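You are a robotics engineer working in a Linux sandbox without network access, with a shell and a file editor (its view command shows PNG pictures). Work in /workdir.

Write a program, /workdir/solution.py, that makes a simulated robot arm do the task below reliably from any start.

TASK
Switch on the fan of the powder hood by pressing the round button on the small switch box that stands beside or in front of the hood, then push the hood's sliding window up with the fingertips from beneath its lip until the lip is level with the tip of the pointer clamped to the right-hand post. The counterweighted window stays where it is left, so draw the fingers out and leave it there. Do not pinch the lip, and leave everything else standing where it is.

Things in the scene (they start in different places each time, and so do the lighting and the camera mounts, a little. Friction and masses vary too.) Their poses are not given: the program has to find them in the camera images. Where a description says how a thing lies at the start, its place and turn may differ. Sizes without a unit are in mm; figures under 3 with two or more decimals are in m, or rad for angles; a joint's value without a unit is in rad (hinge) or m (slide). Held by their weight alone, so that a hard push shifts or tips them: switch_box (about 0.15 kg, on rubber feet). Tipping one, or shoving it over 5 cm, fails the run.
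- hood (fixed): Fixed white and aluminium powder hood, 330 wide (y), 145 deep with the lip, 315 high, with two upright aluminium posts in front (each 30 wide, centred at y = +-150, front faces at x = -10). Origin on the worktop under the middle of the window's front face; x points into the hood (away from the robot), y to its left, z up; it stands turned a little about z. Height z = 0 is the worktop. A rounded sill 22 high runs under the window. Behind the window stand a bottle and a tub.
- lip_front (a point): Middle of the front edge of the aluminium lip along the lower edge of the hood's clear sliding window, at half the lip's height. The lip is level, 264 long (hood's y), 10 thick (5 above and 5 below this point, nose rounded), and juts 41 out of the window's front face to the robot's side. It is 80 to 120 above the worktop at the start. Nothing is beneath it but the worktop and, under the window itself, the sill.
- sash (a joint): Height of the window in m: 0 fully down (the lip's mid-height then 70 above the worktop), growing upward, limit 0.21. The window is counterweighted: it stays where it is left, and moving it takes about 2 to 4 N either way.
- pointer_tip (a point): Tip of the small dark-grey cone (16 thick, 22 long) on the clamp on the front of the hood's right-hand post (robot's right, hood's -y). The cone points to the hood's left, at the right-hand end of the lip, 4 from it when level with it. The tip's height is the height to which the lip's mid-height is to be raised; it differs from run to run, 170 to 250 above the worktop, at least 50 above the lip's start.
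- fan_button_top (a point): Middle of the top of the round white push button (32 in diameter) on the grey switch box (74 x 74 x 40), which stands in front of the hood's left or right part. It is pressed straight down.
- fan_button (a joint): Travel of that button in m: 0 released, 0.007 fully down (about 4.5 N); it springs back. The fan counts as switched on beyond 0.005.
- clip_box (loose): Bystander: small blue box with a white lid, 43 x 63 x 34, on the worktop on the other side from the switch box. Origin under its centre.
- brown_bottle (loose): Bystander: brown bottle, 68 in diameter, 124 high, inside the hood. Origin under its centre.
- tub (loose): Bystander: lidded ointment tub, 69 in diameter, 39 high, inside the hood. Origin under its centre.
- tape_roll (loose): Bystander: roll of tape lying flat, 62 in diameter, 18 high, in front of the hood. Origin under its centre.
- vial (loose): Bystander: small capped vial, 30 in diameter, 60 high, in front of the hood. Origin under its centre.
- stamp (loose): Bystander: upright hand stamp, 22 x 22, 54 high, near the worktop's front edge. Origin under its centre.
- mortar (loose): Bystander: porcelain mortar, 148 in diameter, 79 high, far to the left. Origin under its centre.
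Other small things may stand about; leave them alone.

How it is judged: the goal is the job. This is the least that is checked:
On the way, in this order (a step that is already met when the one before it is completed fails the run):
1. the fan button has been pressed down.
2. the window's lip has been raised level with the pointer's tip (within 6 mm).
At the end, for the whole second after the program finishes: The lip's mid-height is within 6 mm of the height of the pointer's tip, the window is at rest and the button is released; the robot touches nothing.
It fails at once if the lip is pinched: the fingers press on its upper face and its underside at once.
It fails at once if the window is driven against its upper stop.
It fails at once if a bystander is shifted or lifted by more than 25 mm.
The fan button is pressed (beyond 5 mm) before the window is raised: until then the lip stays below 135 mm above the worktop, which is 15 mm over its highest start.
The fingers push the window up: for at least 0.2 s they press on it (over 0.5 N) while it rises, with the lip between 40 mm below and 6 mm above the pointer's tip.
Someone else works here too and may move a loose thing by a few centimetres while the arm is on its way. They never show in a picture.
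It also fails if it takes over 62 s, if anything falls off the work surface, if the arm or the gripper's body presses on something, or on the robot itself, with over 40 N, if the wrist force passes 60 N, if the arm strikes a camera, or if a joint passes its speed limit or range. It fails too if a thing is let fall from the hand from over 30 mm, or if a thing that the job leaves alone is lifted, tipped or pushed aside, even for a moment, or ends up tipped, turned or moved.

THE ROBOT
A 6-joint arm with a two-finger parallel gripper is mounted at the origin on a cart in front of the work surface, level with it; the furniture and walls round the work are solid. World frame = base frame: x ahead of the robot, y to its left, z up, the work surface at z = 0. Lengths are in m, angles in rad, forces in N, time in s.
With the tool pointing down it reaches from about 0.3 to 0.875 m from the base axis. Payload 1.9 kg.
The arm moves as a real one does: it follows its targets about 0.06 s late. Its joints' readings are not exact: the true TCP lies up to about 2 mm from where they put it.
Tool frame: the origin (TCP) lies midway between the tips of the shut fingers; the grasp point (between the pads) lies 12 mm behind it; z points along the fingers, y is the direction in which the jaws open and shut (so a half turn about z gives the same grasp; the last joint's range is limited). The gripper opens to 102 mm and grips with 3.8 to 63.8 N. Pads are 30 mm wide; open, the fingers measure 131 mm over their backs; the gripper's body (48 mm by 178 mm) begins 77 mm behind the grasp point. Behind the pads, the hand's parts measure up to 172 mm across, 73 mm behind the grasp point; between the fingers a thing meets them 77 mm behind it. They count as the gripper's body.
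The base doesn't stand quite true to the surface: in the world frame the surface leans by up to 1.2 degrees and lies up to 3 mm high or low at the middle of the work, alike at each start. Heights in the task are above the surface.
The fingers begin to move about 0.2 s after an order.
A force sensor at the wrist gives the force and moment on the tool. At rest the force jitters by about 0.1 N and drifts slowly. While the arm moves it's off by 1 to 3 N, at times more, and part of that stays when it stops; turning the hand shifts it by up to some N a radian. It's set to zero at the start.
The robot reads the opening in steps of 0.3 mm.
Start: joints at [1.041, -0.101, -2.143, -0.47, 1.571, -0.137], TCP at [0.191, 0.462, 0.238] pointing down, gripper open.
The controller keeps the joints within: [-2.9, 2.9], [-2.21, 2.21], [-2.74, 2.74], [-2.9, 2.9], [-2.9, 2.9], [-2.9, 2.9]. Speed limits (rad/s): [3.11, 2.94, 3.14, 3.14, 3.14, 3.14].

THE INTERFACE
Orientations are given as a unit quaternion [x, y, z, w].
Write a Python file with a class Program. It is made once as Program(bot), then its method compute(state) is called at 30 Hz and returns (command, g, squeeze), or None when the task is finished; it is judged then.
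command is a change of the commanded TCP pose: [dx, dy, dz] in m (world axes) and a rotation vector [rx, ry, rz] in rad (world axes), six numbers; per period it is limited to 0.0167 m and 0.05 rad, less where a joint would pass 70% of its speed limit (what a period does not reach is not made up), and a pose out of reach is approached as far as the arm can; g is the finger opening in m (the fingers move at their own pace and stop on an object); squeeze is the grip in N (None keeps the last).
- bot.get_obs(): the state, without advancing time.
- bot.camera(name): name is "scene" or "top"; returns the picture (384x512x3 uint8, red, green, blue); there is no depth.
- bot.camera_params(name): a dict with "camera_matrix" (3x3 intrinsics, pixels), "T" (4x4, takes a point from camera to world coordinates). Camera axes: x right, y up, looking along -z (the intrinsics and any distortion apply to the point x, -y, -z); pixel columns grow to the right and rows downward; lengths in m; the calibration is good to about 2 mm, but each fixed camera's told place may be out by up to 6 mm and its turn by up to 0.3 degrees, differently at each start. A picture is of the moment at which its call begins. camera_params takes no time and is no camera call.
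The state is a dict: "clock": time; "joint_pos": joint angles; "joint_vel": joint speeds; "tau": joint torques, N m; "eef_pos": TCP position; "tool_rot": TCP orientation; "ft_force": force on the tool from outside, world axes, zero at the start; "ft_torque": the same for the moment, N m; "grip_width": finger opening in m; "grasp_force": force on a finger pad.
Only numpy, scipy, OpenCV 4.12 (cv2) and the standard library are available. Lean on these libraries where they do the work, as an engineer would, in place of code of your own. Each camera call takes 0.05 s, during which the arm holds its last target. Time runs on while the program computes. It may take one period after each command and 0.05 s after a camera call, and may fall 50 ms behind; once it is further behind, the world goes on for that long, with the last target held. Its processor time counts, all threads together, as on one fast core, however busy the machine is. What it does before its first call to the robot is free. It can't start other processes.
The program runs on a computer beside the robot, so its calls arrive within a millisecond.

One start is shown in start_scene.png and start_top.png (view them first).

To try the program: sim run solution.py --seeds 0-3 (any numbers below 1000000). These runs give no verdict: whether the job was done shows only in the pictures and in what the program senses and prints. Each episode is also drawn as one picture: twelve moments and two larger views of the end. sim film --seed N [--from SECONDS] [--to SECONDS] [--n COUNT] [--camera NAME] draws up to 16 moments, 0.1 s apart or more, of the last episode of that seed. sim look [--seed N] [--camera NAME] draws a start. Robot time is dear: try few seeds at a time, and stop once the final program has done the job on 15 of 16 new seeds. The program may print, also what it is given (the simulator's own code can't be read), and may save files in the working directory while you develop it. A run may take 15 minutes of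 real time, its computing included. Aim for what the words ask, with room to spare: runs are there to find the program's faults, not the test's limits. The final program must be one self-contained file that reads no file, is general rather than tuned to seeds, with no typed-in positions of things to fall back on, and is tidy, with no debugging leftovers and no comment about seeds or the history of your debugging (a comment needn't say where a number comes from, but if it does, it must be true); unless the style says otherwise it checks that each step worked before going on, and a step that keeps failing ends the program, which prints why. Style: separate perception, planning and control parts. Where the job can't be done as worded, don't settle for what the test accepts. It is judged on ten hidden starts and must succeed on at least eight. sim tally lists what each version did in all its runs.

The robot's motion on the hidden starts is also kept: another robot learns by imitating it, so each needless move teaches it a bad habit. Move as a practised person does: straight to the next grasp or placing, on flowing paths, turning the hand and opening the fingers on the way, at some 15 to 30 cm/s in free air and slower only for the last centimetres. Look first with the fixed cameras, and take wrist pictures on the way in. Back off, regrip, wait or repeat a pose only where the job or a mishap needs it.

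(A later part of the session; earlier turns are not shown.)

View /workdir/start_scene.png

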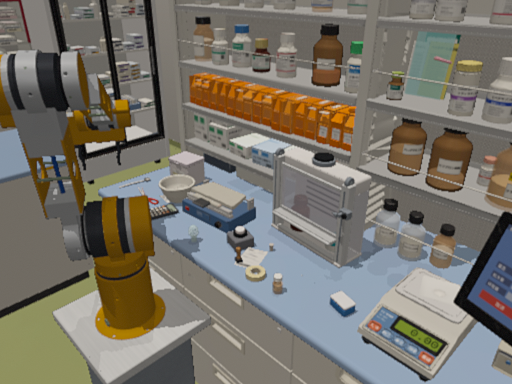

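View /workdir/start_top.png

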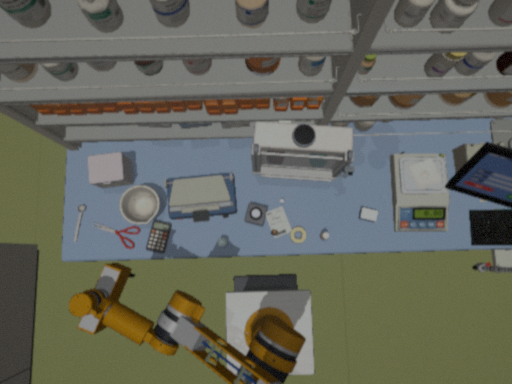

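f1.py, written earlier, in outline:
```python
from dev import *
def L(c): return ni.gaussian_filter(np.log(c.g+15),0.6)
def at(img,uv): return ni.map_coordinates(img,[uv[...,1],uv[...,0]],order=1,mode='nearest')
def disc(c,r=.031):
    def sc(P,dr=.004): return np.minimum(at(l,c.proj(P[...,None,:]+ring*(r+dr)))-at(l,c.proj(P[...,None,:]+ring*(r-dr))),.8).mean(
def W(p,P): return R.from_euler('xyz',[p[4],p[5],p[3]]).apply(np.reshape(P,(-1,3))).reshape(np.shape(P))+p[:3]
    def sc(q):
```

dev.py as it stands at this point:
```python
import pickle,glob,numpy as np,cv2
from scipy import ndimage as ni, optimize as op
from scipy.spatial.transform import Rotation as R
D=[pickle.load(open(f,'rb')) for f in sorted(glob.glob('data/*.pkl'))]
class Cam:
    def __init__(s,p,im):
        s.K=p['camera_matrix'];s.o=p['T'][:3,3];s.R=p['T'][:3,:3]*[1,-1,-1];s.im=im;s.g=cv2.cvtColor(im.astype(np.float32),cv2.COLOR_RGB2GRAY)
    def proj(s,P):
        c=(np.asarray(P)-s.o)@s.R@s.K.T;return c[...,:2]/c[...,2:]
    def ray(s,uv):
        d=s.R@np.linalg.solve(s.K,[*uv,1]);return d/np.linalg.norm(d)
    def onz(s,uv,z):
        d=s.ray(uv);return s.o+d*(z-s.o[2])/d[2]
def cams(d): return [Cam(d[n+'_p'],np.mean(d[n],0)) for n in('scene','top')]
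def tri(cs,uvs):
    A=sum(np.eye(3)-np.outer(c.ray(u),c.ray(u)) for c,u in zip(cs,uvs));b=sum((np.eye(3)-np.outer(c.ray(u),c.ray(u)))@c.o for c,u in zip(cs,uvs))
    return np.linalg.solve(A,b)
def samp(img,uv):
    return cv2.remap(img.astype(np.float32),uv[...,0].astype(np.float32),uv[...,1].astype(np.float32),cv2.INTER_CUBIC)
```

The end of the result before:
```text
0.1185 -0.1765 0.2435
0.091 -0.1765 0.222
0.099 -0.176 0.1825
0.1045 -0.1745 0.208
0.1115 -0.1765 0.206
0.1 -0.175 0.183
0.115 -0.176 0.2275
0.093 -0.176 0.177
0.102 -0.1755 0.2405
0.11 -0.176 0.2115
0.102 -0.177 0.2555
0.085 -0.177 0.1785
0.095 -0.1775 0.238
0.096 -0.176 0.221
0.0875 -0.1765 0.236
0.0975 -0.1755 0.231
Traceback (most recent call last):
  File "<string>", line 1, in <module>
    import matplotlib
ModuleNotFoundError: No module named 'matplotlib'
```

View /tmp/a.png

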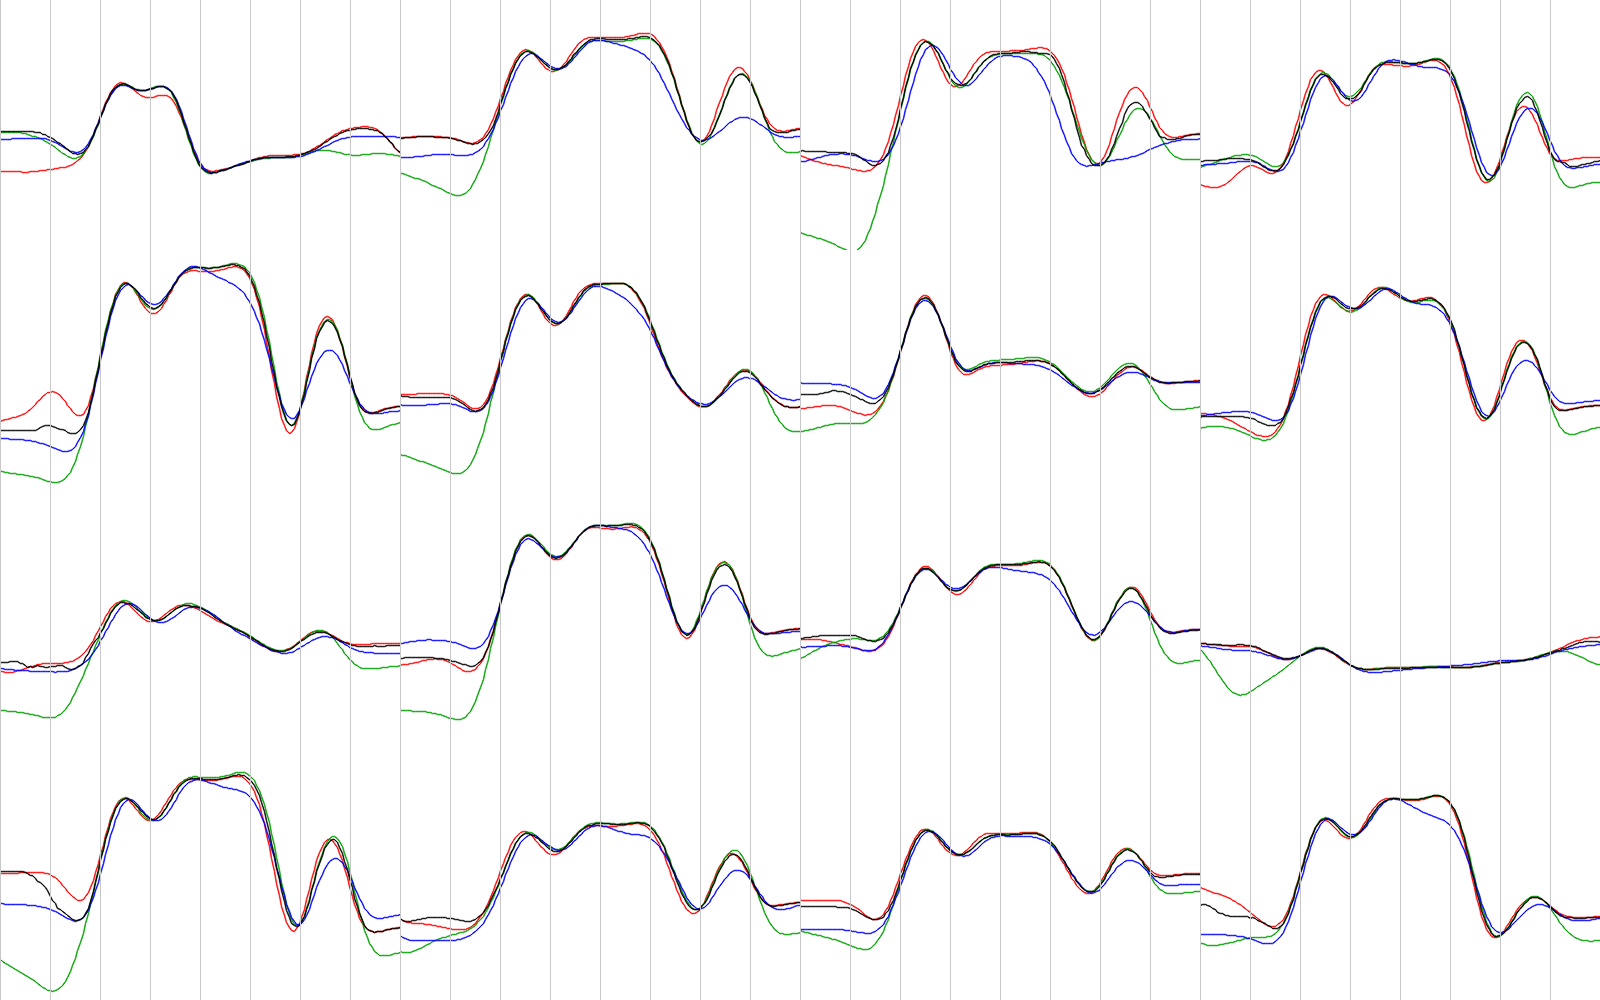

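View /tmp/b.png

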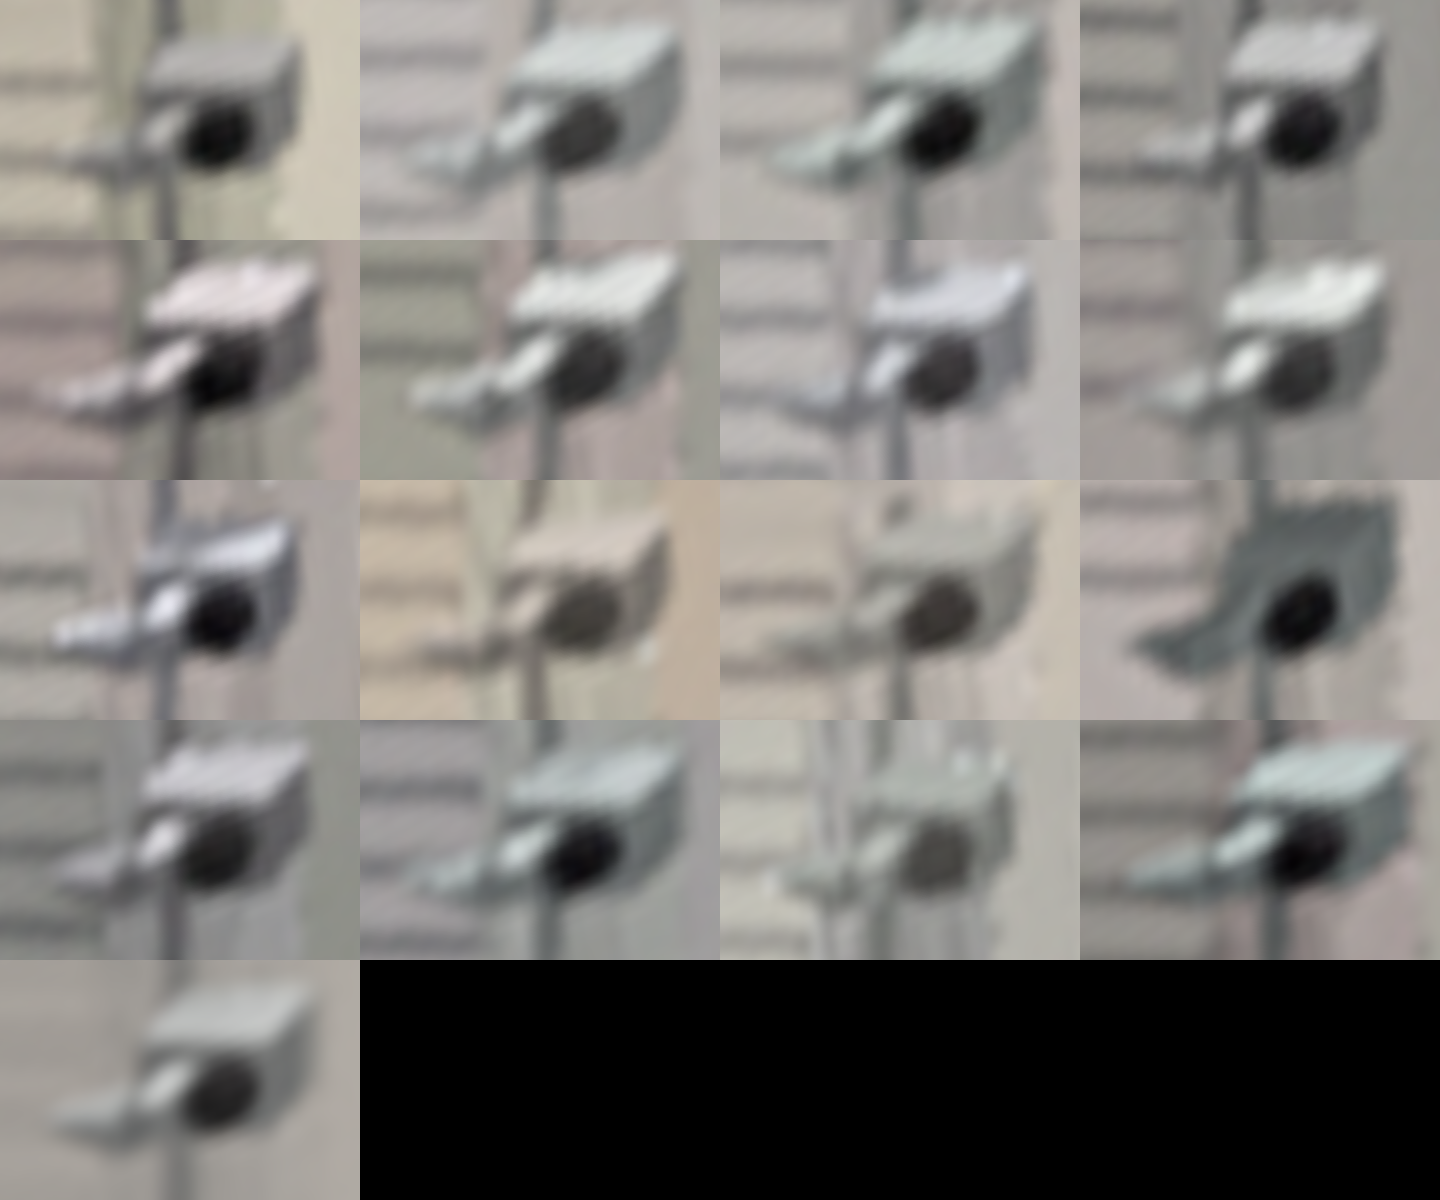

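```bash
cd /workdir; cat > f3.py <<'E'
from f1 import *
Qs=np.load('poses.npy')
A=[];B=[]
for d,q in zip(D,Qs):
    c,t=cams(d);l=L(t)
    G=np.stack(np.meshgrid(np.arange(.3,.6,.002),np.arange(-.45,.25,.002),[.058]),-1).reshape(-1,3)
    s=at(l,t.proj(G[:,None]+ring[::3]*.008)).min(1)-at(l,t.proj(G[:,None]+ring[::2]*.0205)).max(1)
    p=G[s.argmax()];s2=s[np.linalg.norm(G-p,axis=1)>.03].max()
    l=L(c);G=p+np.stack(np.meshgrid(np.arange(-.03,.03,.001),np.arange(-.03,.03,.001),[0]),-1).reshape(-1,3)
    sc=at(l,c.proj(G[:,None]+ring*.011)).mean(1)-at(l,c.proj(G[:,None]+ring*.022)).mean(1);ps=G[sc.argmax()]
    P=tri([c,t],[c.proj(ps),t.proj(p)])
    print(P,round(s.max(),2),round(s2,2),round(sc.max(),2),R.from_euler('z',q[3]).inv().apply(P-q[:3]),np.hypot(*P[:2]).round(3))
    U,V=np.meshgrid(np.arange(-18,18,.18),np.arange(-14,22,.18));A.append(samp(c.im,c.proj(ps)+np.stack([U,V],-1)));B.append(samp(t.im,t.proj(p)+np.stack([U,V-4],-1)))
for X in A,B:
    for a in X: a[78 if X is A else 100,100]=[255,0,0]
im=A+B
cv2.imwrite('/tmp/a.png',np.vstack([np.hstack(im[i*8:i*8+8]) for i in range(4)])[...,::-1].clip(0,255).astype('u1'))
E
python3 f3.py
```

View /tmp/a.png

```text
[ 0.4231 -0.3461  0.0534] 0.54 0.17 0.77 [-0.2116 -0.2433  0.0573] 0.547
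[0.4537 0.0004 0.0536] 0.6 0.17 0.35 [-0.1809  0.1492  0.0551] 0.454
[ 0.3584 -0.4023  0.0575] 0.62 0.14 0.8 [-0.2282 -0.2672  0.0582] 0.539
[0.4282 0.065  0.0631] 0.56 0.18 0.82 [-0.154   0.3231  0.0622] 0.433
[0.4406 0.0547 0.0621] 0.5 0.06 0.72 [-0.1858  0.1486  0.0642] 0.444
[ 0.3788 -0.3741  0.0611] 0.47 0.05 0.59 [-0.2136 -0.2017  0.062 ] 0.532
[ 0.4481 -0.0525  0.0616] 0.39 0.07 0.43 [-0.1654  0.0987  0.0567] 0.451
[ 0.4123 -0.3049  0.0545] 0.54 0.11 0.54 [-0.1909 -0.2116  0.0609] 0.513
[ 0.4587 -0.3107  0.057 ] 0.42 0.12 0.68 [-0.179  -0.1423  0.055 ] 0.554
[ 0.4577 -0.3744  0.0663] 0.4 0.06 0.48 [-0.1618 -0.281   0.0655] 0.591
[ 0.4362 -0.3355  0.0625] 0.5 0.16 0.6 [-0.1617 -0.196   0.0594] 0.55
[ 0.4869 -0.0462  0.0488] 0.63 0.19 0.63 [-0.1005  0.1281  0.0523] 0.489
[0.4275 0.047  0.0561] 0.53 0.12 0.77 [-0.1452  0.149   0.0601] 0.43
[ 0.4025 -0.3929  0.0557] 0.53 0.18 0.78 [-0.2122 -0.3087  0.0569] 0.562
[ 0.483  -0.2768  0.0598] 0.59 0.17 0.52 [-0.1495 -0.1174  0.0596] 0.557
[0.4504 0.0459 0.0596] 0.39 0.03 0.66 [-0.1836  0.1323  0.0635] 0.453
```

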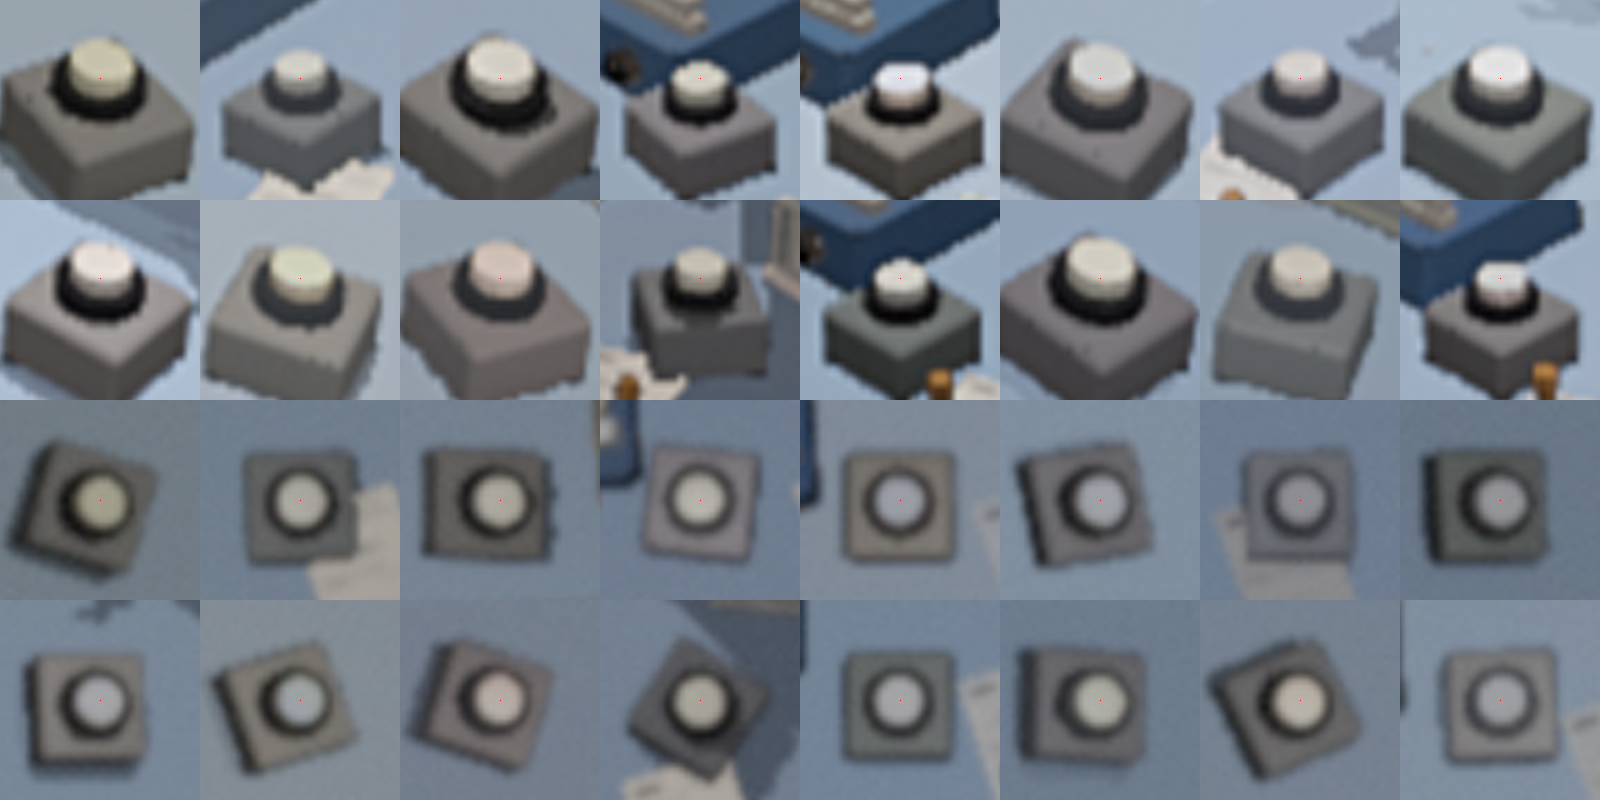

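```bash
cd /workdir; cat > solution.py <<'E'
"""Switch on the powder hood's fan, then push its window up to the pointer.

The button is pressed with the shut fingers pointing down. The hand then tilts
forward, slips the fingertips under the lip and lifts it, while the scene camera
compares the heights of lip and pointer. Lengths are in m, angles in rad.
"""
from dataclasses import dataclass

import cv2
import numpy as np
from scipy import ndimage, optimize
from scipy.interpolate import BPoly
from scipy.spatial.transform import Rotation, Slerp

PERIOD = 1 / 30
X, Y, Z = np.eye(3)

# The hood, in its own frame.
OUTLET_TOP = np.array([0.057, 0.0, 0.311])
SLOT_X, SLOT_Y = -0.010, 0.150          # dark slots down the fronts of the posts
NOSE_X, NOSE_RADIUS = -0.036, 0.005     # axis and radius of the lip's rounded nose
GLINT_ABOVE_AXIS = 0.0028               # where the nose looks brightest
KNOB_X, KNOB_Y = -0.027, -0.167         # the clamp's black knob, level with the pointer
LIP_START_RANGE = (0.080, 0.120)
POINTER_RANGE = (0.170, 0.250)

# The switch box.
BUTTON_HEIGHT = 0.062
BUTTON_ON_TRAVEL = 0.005

# Round landmarks as stacks of cylinders, lowest first:
# (radius, depth of its foot and of its top below the landmark's top, side shade, top shade).
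OUTLET_SHAPE = [(0.046, 0.022, 0.022, 0.9, 0.9), (0.037, 0.022, 0.008, 0.5, 0.7),
                (0.031, 0.008, 0.0, 0.0, 0.0)]
BUTTON_SHAPE = [(0.034, 0.022, 0.022, 0.45, 0.45), (0.024, 0.022, 0.012, 0.0, 0.0),
                (0.016, 0.012, 0.0, 0.75, 1.0)]

# The arm.
WORKSPACE = np.array([[0.25, -0.60], [0.90, 0.45]])
TOOL_LENGTH, WRIST_LINK = 0.240, 0.211
FINGER_HALF_WIDTH = 0.015


class StepFailed(Exception):
    """A step of the job did not work; the message says why."""


# ---------------------------------------------------------------- perception

class View:
    """One picture from a fixed camera, with its calibration."""

    def __init__(self, bot, name):
        params = bot.camera_params(name)
        self.intrinsics = params["camera_matrix"]
        self.centre = params["T"][:3, 3]
        self.axes = params["T"][:3, :3] * [1, -1, -1]
        self.grey = cv2.cvtColor(bot.camera(name).astype(np.float32), cv2.COLOR_RGB2GRAY)

    def sample(self, points):
        """Brightness at a (rows, columns, 3) array of world points."""
        pixels = (points - self.centre) @ (self.axes @ self.intrinsics.T)
        pixels = (pixels[..., :2] / pixels[..., 2:]).astype(np.float32)
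        return cv2.remap(self.grey, pixels, None, cv2.INTER_CUBIC,
                         borderMode=cv2.BORDER_REPLICATE)


@dataclass
class Hood:
    """Pose of the hood in the world."""
    origin: np.ndarray
    axes: np.ndarray

    def to_world(self, points):
        return np.asarray(points) @ self.axes.T + self.origin

    def to_local(self, points):
        return (np.asarray(points) - self.origin) @ self.axes


def grid(xs, ys, zs):
    """Points of an axis-parallel plane; one of the arguments is a single number."""
    return np.stack(np.meshgrid(xs, ys, zs, indexing="ij"), axis=-1).squeeze()


def peak(scores):
    """Index of the highest score."""
    return np.unravel_index(np.argmax(scores), scores.shape)


def draw_stack(shape, sight, step):
    """Template and mask of a stack of cylinders seen along `sight`, in the plane of its top."""
    parallax = sight[:2] / sight[2]
    reach = shape[0][0] + shape[0][1] * np.linalg.norm(parallax)
    ticks = step * np.arange(-np.ceil(reach / step), np.ceil(reach / step) + 1)
    plane = grid(ticks, ticks, 0.0)[..., :2]
    picture = np.full(plane.shape[:2], -1, np.float32)
    for radius, foot, top, side_shade, top_shade in shape:
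        for depth in np.linspace(foot, top, 6):
            inside = np.linalg.norm(plane - depth * parallax, axis=-1) <= radius
            picture[inside] = top_shade if depth == top else side_shade
    return picture.clip(0), (picture >= 0).astype(np.float32)


def match_stack(view, shape, low, high, height, step):
    """How well the stack fits at each place of a level rectangle: (places, scores)."""
    template, mask = draw_stack(shape, view.centre - [*(low + high) / 2, height], step)
    pad = len(template) // 2
    xs, ys = (a + step * np.arange(-pad, round((b - a) / step) + pad) for a, b in zip(low, high))
    places = grid(xs, ys, height)
    picture = np.log(view.sample(places).clip(0) + 30)
    scores = cv2.matchTemplate(picture, template, cv2.TM_CCOEFF_NORMED, mask=mask)
    return places[pad:-pad, pad:-pad], np.nan_to_num(scores, posinf=0, neginf=0)


def find_stack_near(view, shape, guess, reach, step=0.001):
    """Best place for the stack near a guess, at the guess's height: (place, score)."""
    places, scores = match_stack(view, shape, guess[:2] - reach, guess[:2] + reach, guess[2], step)
    return places[peak(scores)], scores.max()


def triangulate(views, sightings):
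    """The point nearest to the lines from each camera through its sighting."""
    rays = [seen - view.centre for view, seen in zip(views, sightings)]
    across = [np.eye(3) - np.outer(ray, ray) / (ray @ ray) for ray in rays]
    return np.linalg.solve(sum(across), sum(a @ seen for a, seen in zip(across, sightings)))


def find_stack(views, shape, height, name):
    """Search the workspace in both views: the stack's top, and its sighting in each view."""
    maps = [match_stack(view, shape, *WORKSPACE, height, 0.004) for view in views]
    agreement = sum(ndimage.maximum_filter(scores, 7) for _, scores in maps)
    guess = maps[0][0][peak(ndimage.uniform_filter(agreement, 3))]
    sightings, scores = zip(*(find_stack_near(view, shape, guess, 0.03) for view in views))
    if min(scores) < 0.6:
        raise StepFailed(f"cannot see the {name} in both cameras")
    return triangulate(views, sightings), sightings


def find_hood(scene, top):
    """Place the hood by its fan outlet and turn it until the posts' slots fit."""
    outlet, _ = find_stack((scene, top), OUTLET_SHAPE, OUTLET_TOP[2], "hood's fan outlet")
    heights = np.linspace(0.03, 0.26, 40)
    probes = np.concatenate([grid(SLOT_X, y + np.array([-0.006, 0, 0.006]), heights)
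                             for y in (-SLOT_Y, SLOT_Y)], axis=1)

    def pose(yaw, roll, shift):
        axes = Rotation.from_euler("xz", [roll, yaw]).as_matrix()
        return Hood(outlet - axes @ (OUTLET_TOP + shift * Y), axes)

    def misfit(params):
        right, slot, left = scene.sample(pose(*params).to_world(probes))
        return -np.clip((np.minimum(left, right) - slot) / (slot + 15), -0.1, 0.25).mean()

    spacing = np.array([0.015, 0.015, 0.003])
    start = optimize.brute(lambda p: misfit([p[0], 0.0, p[1]]),
                           (slice(-0.3, 0.3, spacing[0]), slice(-0.012, 0.013, spacing[2])),
                           finish=None)
    simplex = [start[0], 0.0, start[1]] + np.vstack([np.zeros(3), np.diag(spacing)])
    fit = optimize.minimize(misfit, simplex[0], method="Nelder-Mead",
                            options={"initial_simplex": simplex, "xatol": 2e-4})
    if -fit.fun < 0.05:
        raise StepFailed("cannot see the hood's posts")
    return pose(*fit.x)


def find_pointer(scene, hood):
    """Height of the pointer in the hood's frame, from the centre of the clamp's knob."""
    step = 0.0005
    places = grid(KNOB_X, KNOB_Y + np.arange(-0.02, 0.02, step),
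                  np.arange(POINTER_RANGE[0] - 0.03, POINTER_RANGE[1] + 0.03, step))
    picture = scene.sample(hood.to_world(places))
    smooth = cv2.GaussianBlur(picture, None, 0.003 / step)
    darkest = peak(-smooth)
    if smooth[darkest] > 0.75 * np.median(picture):
        raise StepFailed("cannot see the pointer's clamp")
    distance = np.linalg.norm(places - places[darkest], axis=-1)
    surround = np.percentile(picture[(distance > 0.011) & (distance < 0.014)], 25)
    weights = (surround - picture).clip(0) * (distance < 0.012)
    return np.average(places[..., 2], weights=weights)


def nose_glint(scene, hood, span, heights):
    """Strength of the bright line along the lip's nose, for each trial height of the lip."""
    step = heights[1] - heights[0]
    pad = round(0.015 / step)
    rows = heights[0] + GLINT_ABOVE_AXIS + step * np.arange(-pad, len(heights) + pad)
    picture = scene.sample(hood.to_world(grid(NOSE_X, np.arange(*span, 0.002), rows)))
    ridge = -ndimage.gaussian_filter1d(picture, 0.0015 / step, axis=1, order=2)
    return np.median(ridge, axis=0)[pad:-pad] * (0.003 / step) ** 2


def find_lip(scene, hood):
    """Starting height of the lip. Of the hood's level lines only it crosses the left post."""
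    heights = np.arange(LIP_START_RANGE[0] - 0.012, LIP_START_RANGE[1] + 0.012, 0.00025)
    middle = nose_glint(scene, hood, (-0.12, 0.10), heights)
    left_end = nose_glint(scene, hood, (0.108, 0.130), heights)
    scores = np.minimum(middle, left_end)
    if scores.max() < 1.0:
        raise StepFailed("cannot see the window's lip")
    return track_lip(scene, hood, heights[np.argmax(scores)], 0.004)


def track_lip(scene, hood, guess, reach):
    """Height of the lip's right-hand part, next to the pointer, or None if it is not seen."""
    heights = guess + np.arange(-reach, reach, 0.00025)
    scores = nose_glint(scene, hood, (-0.128, -0.070), heights)
    best = np.argmax(scores)
    return heights[best] if scores[best] > 1.0 and 0 < best < len(heights) - 1 else None
E
cat > t1.py <<'E'
from dev import D
import solution as S, numpy as np, time, cv2
from scipy.spatial.transform import Rotation as R
np.set_printoptions(precision=4,suppress=True,linewidth=170)
class B:
    def __init__(s,d,k=0): s.d=d;s.k=k
    def camera(s,n): return s.d[n][s.k]
    def camera_params(s,n): return s.d[n+'_p']
if __name__=='__main__':
  for i,d in enumerate(D):
    t=time.process_time();v=[S.View(B(d),n) for n in('scene','top')]
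    h=S.find_hood(*v);p=S.find_pointer(v[0],h);l=S.find_lip(v[0],h);b,ss=S.find_stack(v,S.BUTTON_SHAPE,S.BUTTON_HEIGHT,'b');t=time.process_time()-t
    m=[]
    for sh,z in((S.OUTLET_SHAPE,.311),(S.BUTTON_SHAPE,.062)):
        maps=[S.match_stack(x,sh,*S.WORKSPACE,z,.004) for x in v];a=sum(S.ndimage.maximum_filter(s,7) for _,s in maps);g=maps[0][0][S.peak(a)]
        m+=[a.max(),a[np.linalg.norm(maps[0][0]-g,axis=-1)>.05].max()]+[S.find_stack_near(x,sh,g,.03)[1] for x in v]
    print(i,h.origin,np.degrees(R.from_matrix(h.axes).as_euler('xyz'))[[0,2]].round(1),round(p,4),round(l,4),b,np.round(m,2),round(t,2))
E
python3 t1.py
```

```text
0 [ 0.6112 -0.0841  0.0011] [-0.5  5.1] 0.235 0.114 [ 0.4222 -0.3455  0.0667] [1.83 1.21 0.92 0.94 1.59 1.08 0.86 0.86] 0.24
1 [ 0.6204 -0.1644  0.0042] [-0.4 -5.1] 0.2107 0.0863 [ 0.453  -0.0003  0.0654] [1.85 1.3  0.93 0.95 1.74 1.15 0.9  0.91] 0.24
2 [ 0.6045 -0.1526  0.0042] [-0.7 -4.1] 0.1724 0.095 [ 0.3587 -0.4009  0.0683] [1.85 1.24 0.94 0.93 1.71 1.12 0.88 0.89] 0.23
3 [ 0.5898 -0.2538  0.0059] [-1.   1.5] 0.1987 0.0995 [0.4292 0.0662 0.0644] [1.8  1.3  0.92 0.94 1.62 1.12 0.83 0.9 ] 0.24
4 [ 0.6197 -0.1019  0.0031] [-1.3 -2.3] 0.1944 0.1073 [0.4413 0.0543 0.064 ] [1.82 1.34 0.9  0.94 1.61 1.11 0.81 0.89] 0.21
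5 [ 0.6078 -0.1897  0.0053] [-0.7 -4.6] 0.1725 0.0958 [ 0.3787 -0.3738  0.07  ] [1.85 1.24 0.93 0.94 1.66 1.14 0.91 0.86] 0.2
6 [ 0.6115 -0.1547  0.0099] [-0.8 -1.1] 0.2167 0.1113 [ 0.4472 -0.0531  0.073 ] [1.79 1.22 0.93 0.93 1.68 1.09 0.88 0.88] 0.19
7 [ 0.5849 -0.0782 -0.001 ] [-0.5  4.7] 0.1668 0.0888 [ 0.411  -0.3044  0.0651] [1.79 1.3  0.85 0.94 1.69 1.1  0.88 0.89] 0.23
8 [ 0.6281 -0.1556  0.0065] [-0.4  4.2] 0.2306 0.0973 [ 0.4577 -0.3097  0.0695] [1.75 1.31 0.91 0.88 1.61 1.18 0.84 0.83] 0.23
9 [ 0.604  -0.0846  0.0064] [-1.1  2.9] 0.201 0.106 [ 0.4581 -0.3738  0.0759] [1.86 1.29 0.91 0.96 1.59 1.21 0.89 0.82] 0.24
10 [ 0.6133 -0.153   0.009 ] [-0.7 -4.5] 0.2441 0.0968 [ 0.4369 -0.3342  0.074 ] [1.85 1.22 0.94 0.95 1.68 1.19 0.92 0.88] 0.23
11 [ 0.5751 -0.1834 -0.    ] [-0.8 -5. ] 0.1694 0.083 [ 0.485 -0.047  0.062] [1.81 1.17 0.91 0.94 1.71 1.15 0.88 0.84] 0.22
12 [ 0.5786 -0.0951  0.0006] [-0.9  2.4] 0.2294 0.0915 [0.4281 0.0476 0.059 ] [1.85 1.3  0.91 0.96 1.7  1.07 0.84 0.91] 0.22
13 [ 0.6271 -0.0932  0.0038] [-0.9 -2.3] 0.2105 0.0915 [ 0.4017 -0.3912  0.0681] [1.82 1.3  0.91 0.92 1.62 1.11 0.88 0.9 ] 0.19
14 [ 0.6228 -0.1475  0.0063] [-0.7  4.7] 0.2244 0.0823 [ 0.482  -0.2763  0.0705] [1.84 1.24 0.94 0.94 1.71 1.14 0.94 0.88] 0.19
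15 [ 0.6222 -0.1017  0.0009] [-0.6 -4.9] 0.2206 0.0928 [0.4512 0.0452 0.0623] [1.81 1.28 0.92 0.93 1.62 1.06 0.84 0.87] 0.23
```

```bash
cd /workdir; python3 - <<'E'
s=open('solution.py').read()
s=s.replace("0.057, 0.0, 0.311","0.057, 0.0, 0.315").replace("BUTTON_HEIGHT = 0.062","BUTTON_HEIGHT = 0.066").replace("import BPoly","import BSpline")
s+='''

# ------------------------------------------------------------------ planning

CRUISE_SPEED = 0.28
ACCELERATION = 0.6
TURN_RATE = 0.6             # mean rate at which the hand is tilted
BUTTON_GAP = 0.012          # the press starts this far above the button
PRESS_SPEED = 0.025
FINGER_REACH = 0.016        # how far the fingertips go in under the lip
FINGER_GAP = 0.004          # and how far below it
SCOOP_SPEED = 0.04
TRAVEL_HEIGHT = 0.12        # fingertips clear everything on the worktop
WRIST_HEIGHT = 0.118        # the low end of the wrist link clears it too


def hand_rotation(hood, pitch):
    """Fingers towards the hood, `pitch` below level, jaws side by side along the lip."""
    along = np.array([np.cos(pitch), 0.0, -np.sin(pitch)])
    return Rotation.from_matrix(hood.axes @ np.column_stack([np.cross(-Y, along), -Y, along]))


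def timed_path(corners, start_speed=0.0, end_speed=0.0, top_speed=CRUISE_SPEED):
    """One position per period along a spline that rounds off the corners."""
    degree = min(3, len(corners) - 1)
    knots = np.pad(np.linspace(0, 1, len(corners) - degree + 1), degree, mode="edge")
    spline = BSpline(knots, np.array(corners), degree)
    u = np.linspace(0, 1, 300)
    steps = np.linalg.norm(np.diff(spline(u), axis=0), axis=1)
    length = np.r_[0, np.cumsum(steps)]
    tangent = spline(u, 1)
    curvature = (np.linalg.norm(np.cross(tangent, spline(u, 2)), axis=1)
                 / np.linalg.norm(tangent, axis=1) ** 3)
    limit = np.minimum(top_speed ** 2, ACCELERATION / (curvature + 1e-9))
    limit[[0, -1]] = start_speed ** 2, end_speed ** 2
    speed = np.sqrt(np.min(limit + 2 * ACCELERATION * np.abs(length[:, None] - length), axis=1))
    times = np.r_[0, np.cumsum(2 * steps / (speed[1:] + speed[:-1]))]
    ticks = np.linspace(0, times[-1], int(np.ceil(times[-1] / PERIOD)) + 1)[1:]
    return spline(np.interp(ticks, times, u))


def with_turn(positions, start, end, share=0.8):
    """Poses along the positions, the hand turning smoothly during the first part."""
    u = np.minimum(np.arange(1, len(positions) + 1) / (share * len(positions)), 1)
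    turn = Slerp([0, 1], Rotation.concatenate([start, end]))
    return list(zip(positions, turn(u * u * (3 - 2 * u))))


def plan_to_button(position, rotation, hood, button):
    """An arc round the robot's base that ends coming straight down on the button."""
    middle = (position + button)[:2] / 2
    middle *= (np.hypot(*position[:2]) + np.hypot(*button[:2])) / 2 / np.hypot(*middle)
    corners = [position, np.r_[middle, position[2]], button + 0.13 * Z, button + 0.06 * Z,
               button + BUTTON_GAP * Z]
    return with_turn(timed_path(corners, end_speed=PRESS_SPEED), rotation,
                     hand_rotation(hood, np.pi / 2))


def plan_button_correction(position, velocity, rotation, hood, button):
    """Carry on from the present motion to above a button that is not where it was."""
    over = np.r_[button[:2], max((position[2] + button[2]) / 2, button[2] + 3 * BUTTON_GAP)]
    lead = position + 0.1 * velocity + 0.002 * Z
    corners = [position, lead, over, button + BUTTON_GAP * Z]
    return with_turn(timed_path(corners, np.linalg.norm(velocity), PRESS_SPEED), rotation,
                     hand_rotation(hood, np.pi / 2))


@dataclass
class Push:
    """How the fingers sit under the lip, in the hood's frame."""
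    pitch: float

    @property
    def x(self):
        return NOSE_X - NOSE_RADIUS + FINGER_REACH - FINGER_HALF_WIDTH * np.sin(self.pitch)

    @property
    def drop(self):
        """Height of the lip above the TCP while the fingers carry it."""
        standoff = FINGER_HALF_WIDTH + NOSE_RADIUS
        return (standoff + (self.x - NOSE_X) * np.sin(self.pitch)) / np.cos(self.pitch)


def plan_push(lip):
    """The flattest hand for which the wrist link, which swings down as it tilts, stays clear."""
    def wrist_margin(pitch):
        tcp = lip - Push(pitch).drop - FINGER_GAP
        return tcp + TOOL_LENGTH * np.sin(pitch) - WRIST_LINK * np.cos(pitch) - WRIST_HEIGHT

    flattest, steepest = np.radians([45, 65])
    if wrist_margin(flattest) >= 0:
        return Push(flattest)
    return Push(optimize.brentq(wrist_margin, flattest, steepest))


def plan_to_lip(position, rotation, hood, lip, push):
    """Up from the button, down in front of the lip and in under it, ending on the rise."""
    under = np.array([push.x, 0.0, lip - push.drop - FINGER_GAP])
    before = under - 0.03 * X
    height = max(TRAVEL_HEIGHT, under[2] + 0.04)
    above = before + (height - under[2]) * (Z - 0.5 * X)
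    start = hood.to_local(position)
    corners = hood.to_world([start, np.r_[start[:2], height], above, before, under,
                             under + FINGER_GAP * Z])
    goal = hand_rotation(hood, push.pitch)
    turn_time = (goal * rotation.inv()).magnitude() / TURN_RATE
    distance = np.linalg.norm(np.diff(corners[:3], axis=0), axis=1).sum()
    speed = min(CRUISE_SPEED, distance / turn_time)
    return with_turn(timed_path(corners, end_speed=SCOOP_SPEED, top_speed=speed), rotation, goal)


def plan_slide(position, rotation, shift, end_speed=0.0):
    """A straight move without turning."""
    return [(point, rotation) for point in timed_path([position, position + shift], 0.0, end_speed)]


# ------------------------------------------------------------------- control

ATTEMPTS = 3
SQUEEZE = 20.0
COLLISION_FORCE = 20.0
LOOK_DISTANCES = (0.16, 0.045)      # from the button, to see whether it has been moved
TOUCH_FORCE, BOTTOMED_FORCE = 1.5, 7.5
LIFT_SPEED, LIFT_ACCELERATION = 0.15, 0.3
LEVEL_TOLERANCE = 0.004


class Arm:
    """Turns poses into commands. Its moves are generators that yield one command a period."""

    def __init__(self, state):
        self.state = state
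        self.rebase()

    def rebase(self):
        """Take the measured pose for the commanded one; only valid at rest."""
        self.position = self.state["eef_pos"].copy()
        self.rotation = Rotation.from_quat(self.state["tool_rot"])
        self.velocity = np.zeros(3)

    def step(self, position, rotation):
        if np.linalg.norm(self.state["ft_force"]) > COLLISION_FORCE:
            raise StepFailed("the hand has run into something")
        shift, turn = position - self.position, rotation * self.rotation.inv()
        self.position, self.rotation, self.velocity = position, rotation, shift / PERIOD
        yield np.r_[shift, turn.as_rotvec()], 0.0, SQUEEZE

    def drive(self, velocity):
        yield from self.step(self.position + velocity * PERIOD, self.rotation)

    def follow(self, poses):
        for pose in poses:
            yield from self.step(*pose)

    def settle(self):
        for _ in range(3):
            yield from self.drive(np.zeros(3))

    def check_arrived(self, place):
        if np.linalg.norm(self.state["eef_pos"] - self.position) > 0.015:
            raise StepFailed(f"the arm cannot reach {place}")


class Program:
    def __init__(self, bot):
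        self.bot = bot
        self.arm = Arm(bot.get_obs())
        self.commands = self.job()

    def compute(self, state):
        self.arm.state = state
        try:
            return next(self.commands, None)
        except StepFailed as reason:
            print(f"Stopped: {reason}.")
            return None

    def job(self):
        scene, top = View(self.bot, "scene"), View(self.bot, "top")
        hood = find_hood(scene, top)
        pointer, lip = find_pointer(scene, hood), find_lip(scene, hood)
        button, (sighting, _) = find_stack((scene, top), BUTTON_SHAPE, BUTTON_HEIGHT, "fan button")
        yield from self.switch_on_fan(hood, button, sighting)
        yield from self.raise_window(hood, lip, pointer)

    def switch_on_fan(self, hood, button, sighting):
        arm = self.arm
        poses = plan_to_button(arm.position, arm.rotation, hood, button)
        looks = list(LOOK_DISTANCES)
        for _ in range(ATTEMPTS):
            while poses:
                if looks and np.linalg.norm(arm.position - button) < looks[0]:
                    looks.pop(0)
                    seen, score = find_stack_near(View(self.bot, "scene"), BUTTON_SHAPE,
                                                  sighting, 0.07, 0.002)
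                    if score > 0.65 and np.linalg.norm(seen - sighting) > 0.005:
                        button, sighting = button + seen - sighting, seen
                        poses = plan_button_correction(arm.position, arm.velocity, arm.rotation,
                                                       hood, button)
                yield from arm.step(*poses.pop(0))
            arm.check_arrived("the fan button")
            if (yield from self.press(button)):
                return
            yield from arm.follow(plan_slide(arm.position, arm.rotation,
                                             (button[2] + 0.04 - arm.position[2]) * Z))
            poses = plan_slide(arm.position, arm.rotation, (BUTTON_GAP - 0.04) * Z, PRESS_SPEED)
            looks = [np.inf]
        raise StepFailed("the fan button does not go down")

    def press(self, button):
        """Go down to a hard stop. True if the button's spring gave way before it."""
        arm = self.arm
        heights, forces = [], []
        speed = PRESS_SPEED
        while arm.position[2] > button[2] - 0.022:
            yield from arm.drive(-speed * Z)
            heights.append(arm.state["eef_pos"][2])
            forces.append(arm.state["ft_force"][2])
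            push = np.array(forces) - np.median(forces[:7])
            if push[-1] > BOTTOMED_FORCE:
                return True
            if push[-1] > 2.5:
                speed = 0.4 * PRESS_SPEED
        return False

    def raise_window(self, hood, lip, pointer):
        arm = self.arm
        push = plan_push(lip)
        yield from arm.follow(plan_to_lip(arm.position, arm.rotation, hood, lip, push))
        arm.check_arrived("the lip")
        yield from self.lift(hood, pointer, push.drop)
        yield from arm.follow(plan_slide(arm.position, arm.rotation, -0.045 * hood.axes[:, 0]))
        yield from arm.settle()
        lip = track_lip(View(self.bot, "scene"), hood, pointer, 0.012)
        print(f"Fan on; the lip stands {1000 * (lip - pointer):+.1f} mm from the pointer.")

    def lift(self, hood, pointer, drop):
        """Carry the lip up to the pointer, measuring on the way how high it rides on the fingers."""
        arm, up = self.arm, hood.axes[:, 2]
        looks, drops = [0.035, 0.015, 0.005], []
        speed = SCOOP_SPEED
        while (rest := pointer - drop - hood.to_local(arm.position)[2]) > 1e-4:
            if looks and rest < looks[0]:
                looks.pop(0)
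                tcp = hood.to_local(self.bot.get_obs()["eef_pos"])[2]
                lip = track_lip(View(self.bot, "scene"), hood, tcp + drop, 0.015)
                if lip is not None:
                    drops.append(lip - tcp)
                    drop = np.median(drops)
                continue
            speed = min(LIFT_SPEED, speed + LIFT_ACCELERATION * PERIOD,
                        np.sqrt(LIFT_ACCELERATION * rest), rest / PERIOD)
            yield from arm.drive(speed * up)
        yield from arm.settle()
'''
open('solution.py','w').write(s)
E
cat > t2.py <<'E'
import solution as S, numpy as np
from scipy.spatial.transform import Rotation as R
np.set_printoptions(precision=3,suppress=True,linewidth=170)
M=np.array([[0,-1,0],[0,0,-1],[1,0,0.]])
def ik(p,r):
    z=r.apply([0,0,1]);w=p-.24*z;q1=np.arctan2(w[1],w[0])-np.arcsin(.0683/np.hypot(*w[:2]))
    Rz=R.from_euler('z',q1);zl=Rz.inv().apply(z);wl=Rz.inv().apply(w)
    phi=np.arctan2(-zl[2],zl[0]);q5=np.arccos(-zl[1])
    w1=wl-.2112*np.array([np.sin(phi),0,np.cos(phi)]);dx,dz=w1[0],w1[2]-.287;d=np.hypot(dx,dz)
    e=np.arccos(np.clip((d*d-.3561**2-.3591**2)/(2*.3561*.3591),-1,1));q2=np.arctan2(dx,dz)-np.arctan2(.3591*np.sin(e),.3561+.3591*np.cos(e))
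    q6=-((Rz*R.from_euler('y',phi)*R.from_euler('z',q5)).inv()*r*R.from_matrix(M).inv()).as_rotvec()[1]
    return np.array([q1,q2,-e,phi-q2-e,q5,q6]),Rz.apply(w1)
p0=np.array([0.19112699,0.46148885,0.2377203]);r0=R.from_quat([.83149,.55554,-.000847,.000412]);print(ik(p0,r0))
rng=np.random.default_rng(0);rows=[]
for k in range(150):
    h=S.Hood(np.array([rng.choice([.57,.63]),rng.choice([-.07,-.26]),0]),R.from_euler('z',rng.choice([-.09,.09])).as_matrix())
    b=np.array([rng.choice([.36,.49]),0,.066]);b[1]=rng.choice([-.41,h.origin[1]-.11,h.origin[1]+.1,.08])
    if np.hypot(*b[:2])<.39: b[0]=.39
    lip=rng.choice([.08,.12]);pu=S.plan_push(lip)
    A=S.plan_to_button(p0,r0,h,b);B=S.plan_to_lip(b-[0,0,.007],A[-1][1],h,lip,pu)
    C=S.plan_slide(B[-1][0],B[-1][1],np.array([0,0,.25-lip]));C+=S.plan_slide(C[-1][0],C[-1][1],np.array([-.045,0,0]))
    row=[]
    for P in A,B,C:
        o=[ik(*x) for x in P];q=np.array([x[0] for x in o]);w=np.array([x[1] for x in o])
        row+=[len(P)/30,np.abs(np.diff(q,axis=0)).max()*30,q[:,2].min(),q[:,3].min(),w[:,2].min()]
    loc=h.to_local([x[0]+x[1].apply([0,0,0]) for x in B]);c=loc+.015*np.array([np.sin(pu.pitch),0,np.cos(pu.pitch)])
    rel=c-[S.NOSE_X,0,lip];al=rel@[np.cos(pu.pitch),0,-np.sin(pu.pitch)];pe=-rel@[np.sin(pu.pitch),0,np.cos(pu.pitch)]-.005
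    j=np.where(al<0)[0][-1]
    body=np.array([h.to_local(x[0]+x[1].apply([[a,bb,cc] for a in(-.024,.024) for bb in(-.089,.089) for cc in(-.089,-.17)]))[:,0].max() for x in A])
    row+=[np.degrees(pu.pitch),pe[j],loc[(loc[:,0]<-.11)&(np.linalg.norm(loc-loc[0],axis=1)>.05),2].min(initial=1),body.max()-h.to_local(b)[0],body.max()]
    rows.append(row)
rows=np.array(rows);print(rows.min(0));print(rows.max(0))
print(loc[::2]);print(np.array([x[0] for x in A])[::4])
E
python3 t2.py
```

```text
(array([ 1.041, -0.101, -2.143, -0.47 ,  1.571, -0.137]), array([0.085, 0.28 , 0.478]))
[ 2.333  0.634 -2.642 -1.128  0.318  1.6    0.94  -2.765 -2.671  0.121  1.5    0.859 -2.671 -2.569  0.124 46.949  0.018  0.095  0.024 -0.246]
[ 4.2    1.228 -2.283 -0.856  0.318  2.267  2.24  -2.248 -1.909  0.156  1.667  1.269 -2.272 -1.883  0.158 54.888  0.02   1.     0.157 -0.004]
[[-0.279 -0.085  0.06 ]
 [-0.279 -0.085  0.062]
 [-0.278 -0.085  0.067]
 [-0.277 -0.084  0.075]
 [-0.273 -0.082  0.084]
 [-0.266 -0.079  0.092]
 [-0.258 -0.075  0.1  ]
 [-0.246 -0.069  0.106]
 [-0.232 -0.063  0.11 ]
 [-0.217 -0.056  0.113]
 [-0.202 -0.049  0.114]
 [-0.187 -0.042  0.114]
 [-0.173 -0.035  0.113]
 [-0.158 -0.028  0.11 ]
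 [-0.143 -0.021  0.107]
 [-0.128 -0.015  0.103]
 [-0.114 -0.01   0.097]
 [-0.101 -0.005  0.089]
 [-0.088 -0.002  0.079]
 [-0.077 -0.     0.068]
 [-0.068 -0.     0.058]
 [-0.059  0.     0.05 ]
 [-0.05   0.     0.046]
 [-0.043  0.     0.045]
 [-0.039  0.     0.045]
 [-0.037 -0.     0.047]]
[[ 0.192  0.46   0.238]
 [ 0.197  0.455  0.238]
 [ 0.208  0.44   0.238]
 [ 0.226  0.417  0.238]
 [ 0.247  0.387  0.237]
 [ 0.268  0.356  0.236]
 [ 0.287  0.324  0.236]
 [ 0.305  0.291  0.234]
 [ 0.321  0.257  0.233]
 [ 0.335  0.223  0.231]
 [ 0.348  0.188  0.229]
 [ 0.358  0.152  0.226]
 [ 0.366  0.116  0.223]
 [ 0.372  0.079  0.219]
 [ 0.375  0.042  0.214]
 [ 0.376  0.006  0.208]
 [ 0.375 -0.031  0.202]
 [ 0.372 -0.067  0.193]
 [ 0.368 -0.103  0.183]
 [ 0.365 -0.137  0.168]
 [ 0.362 -0.162  0.149]
 [ 0.361 -0.175  0.126]
 [ 0.36  -0.18   0.1  ]
 [ 0.36  -0.18   0.084]]
```

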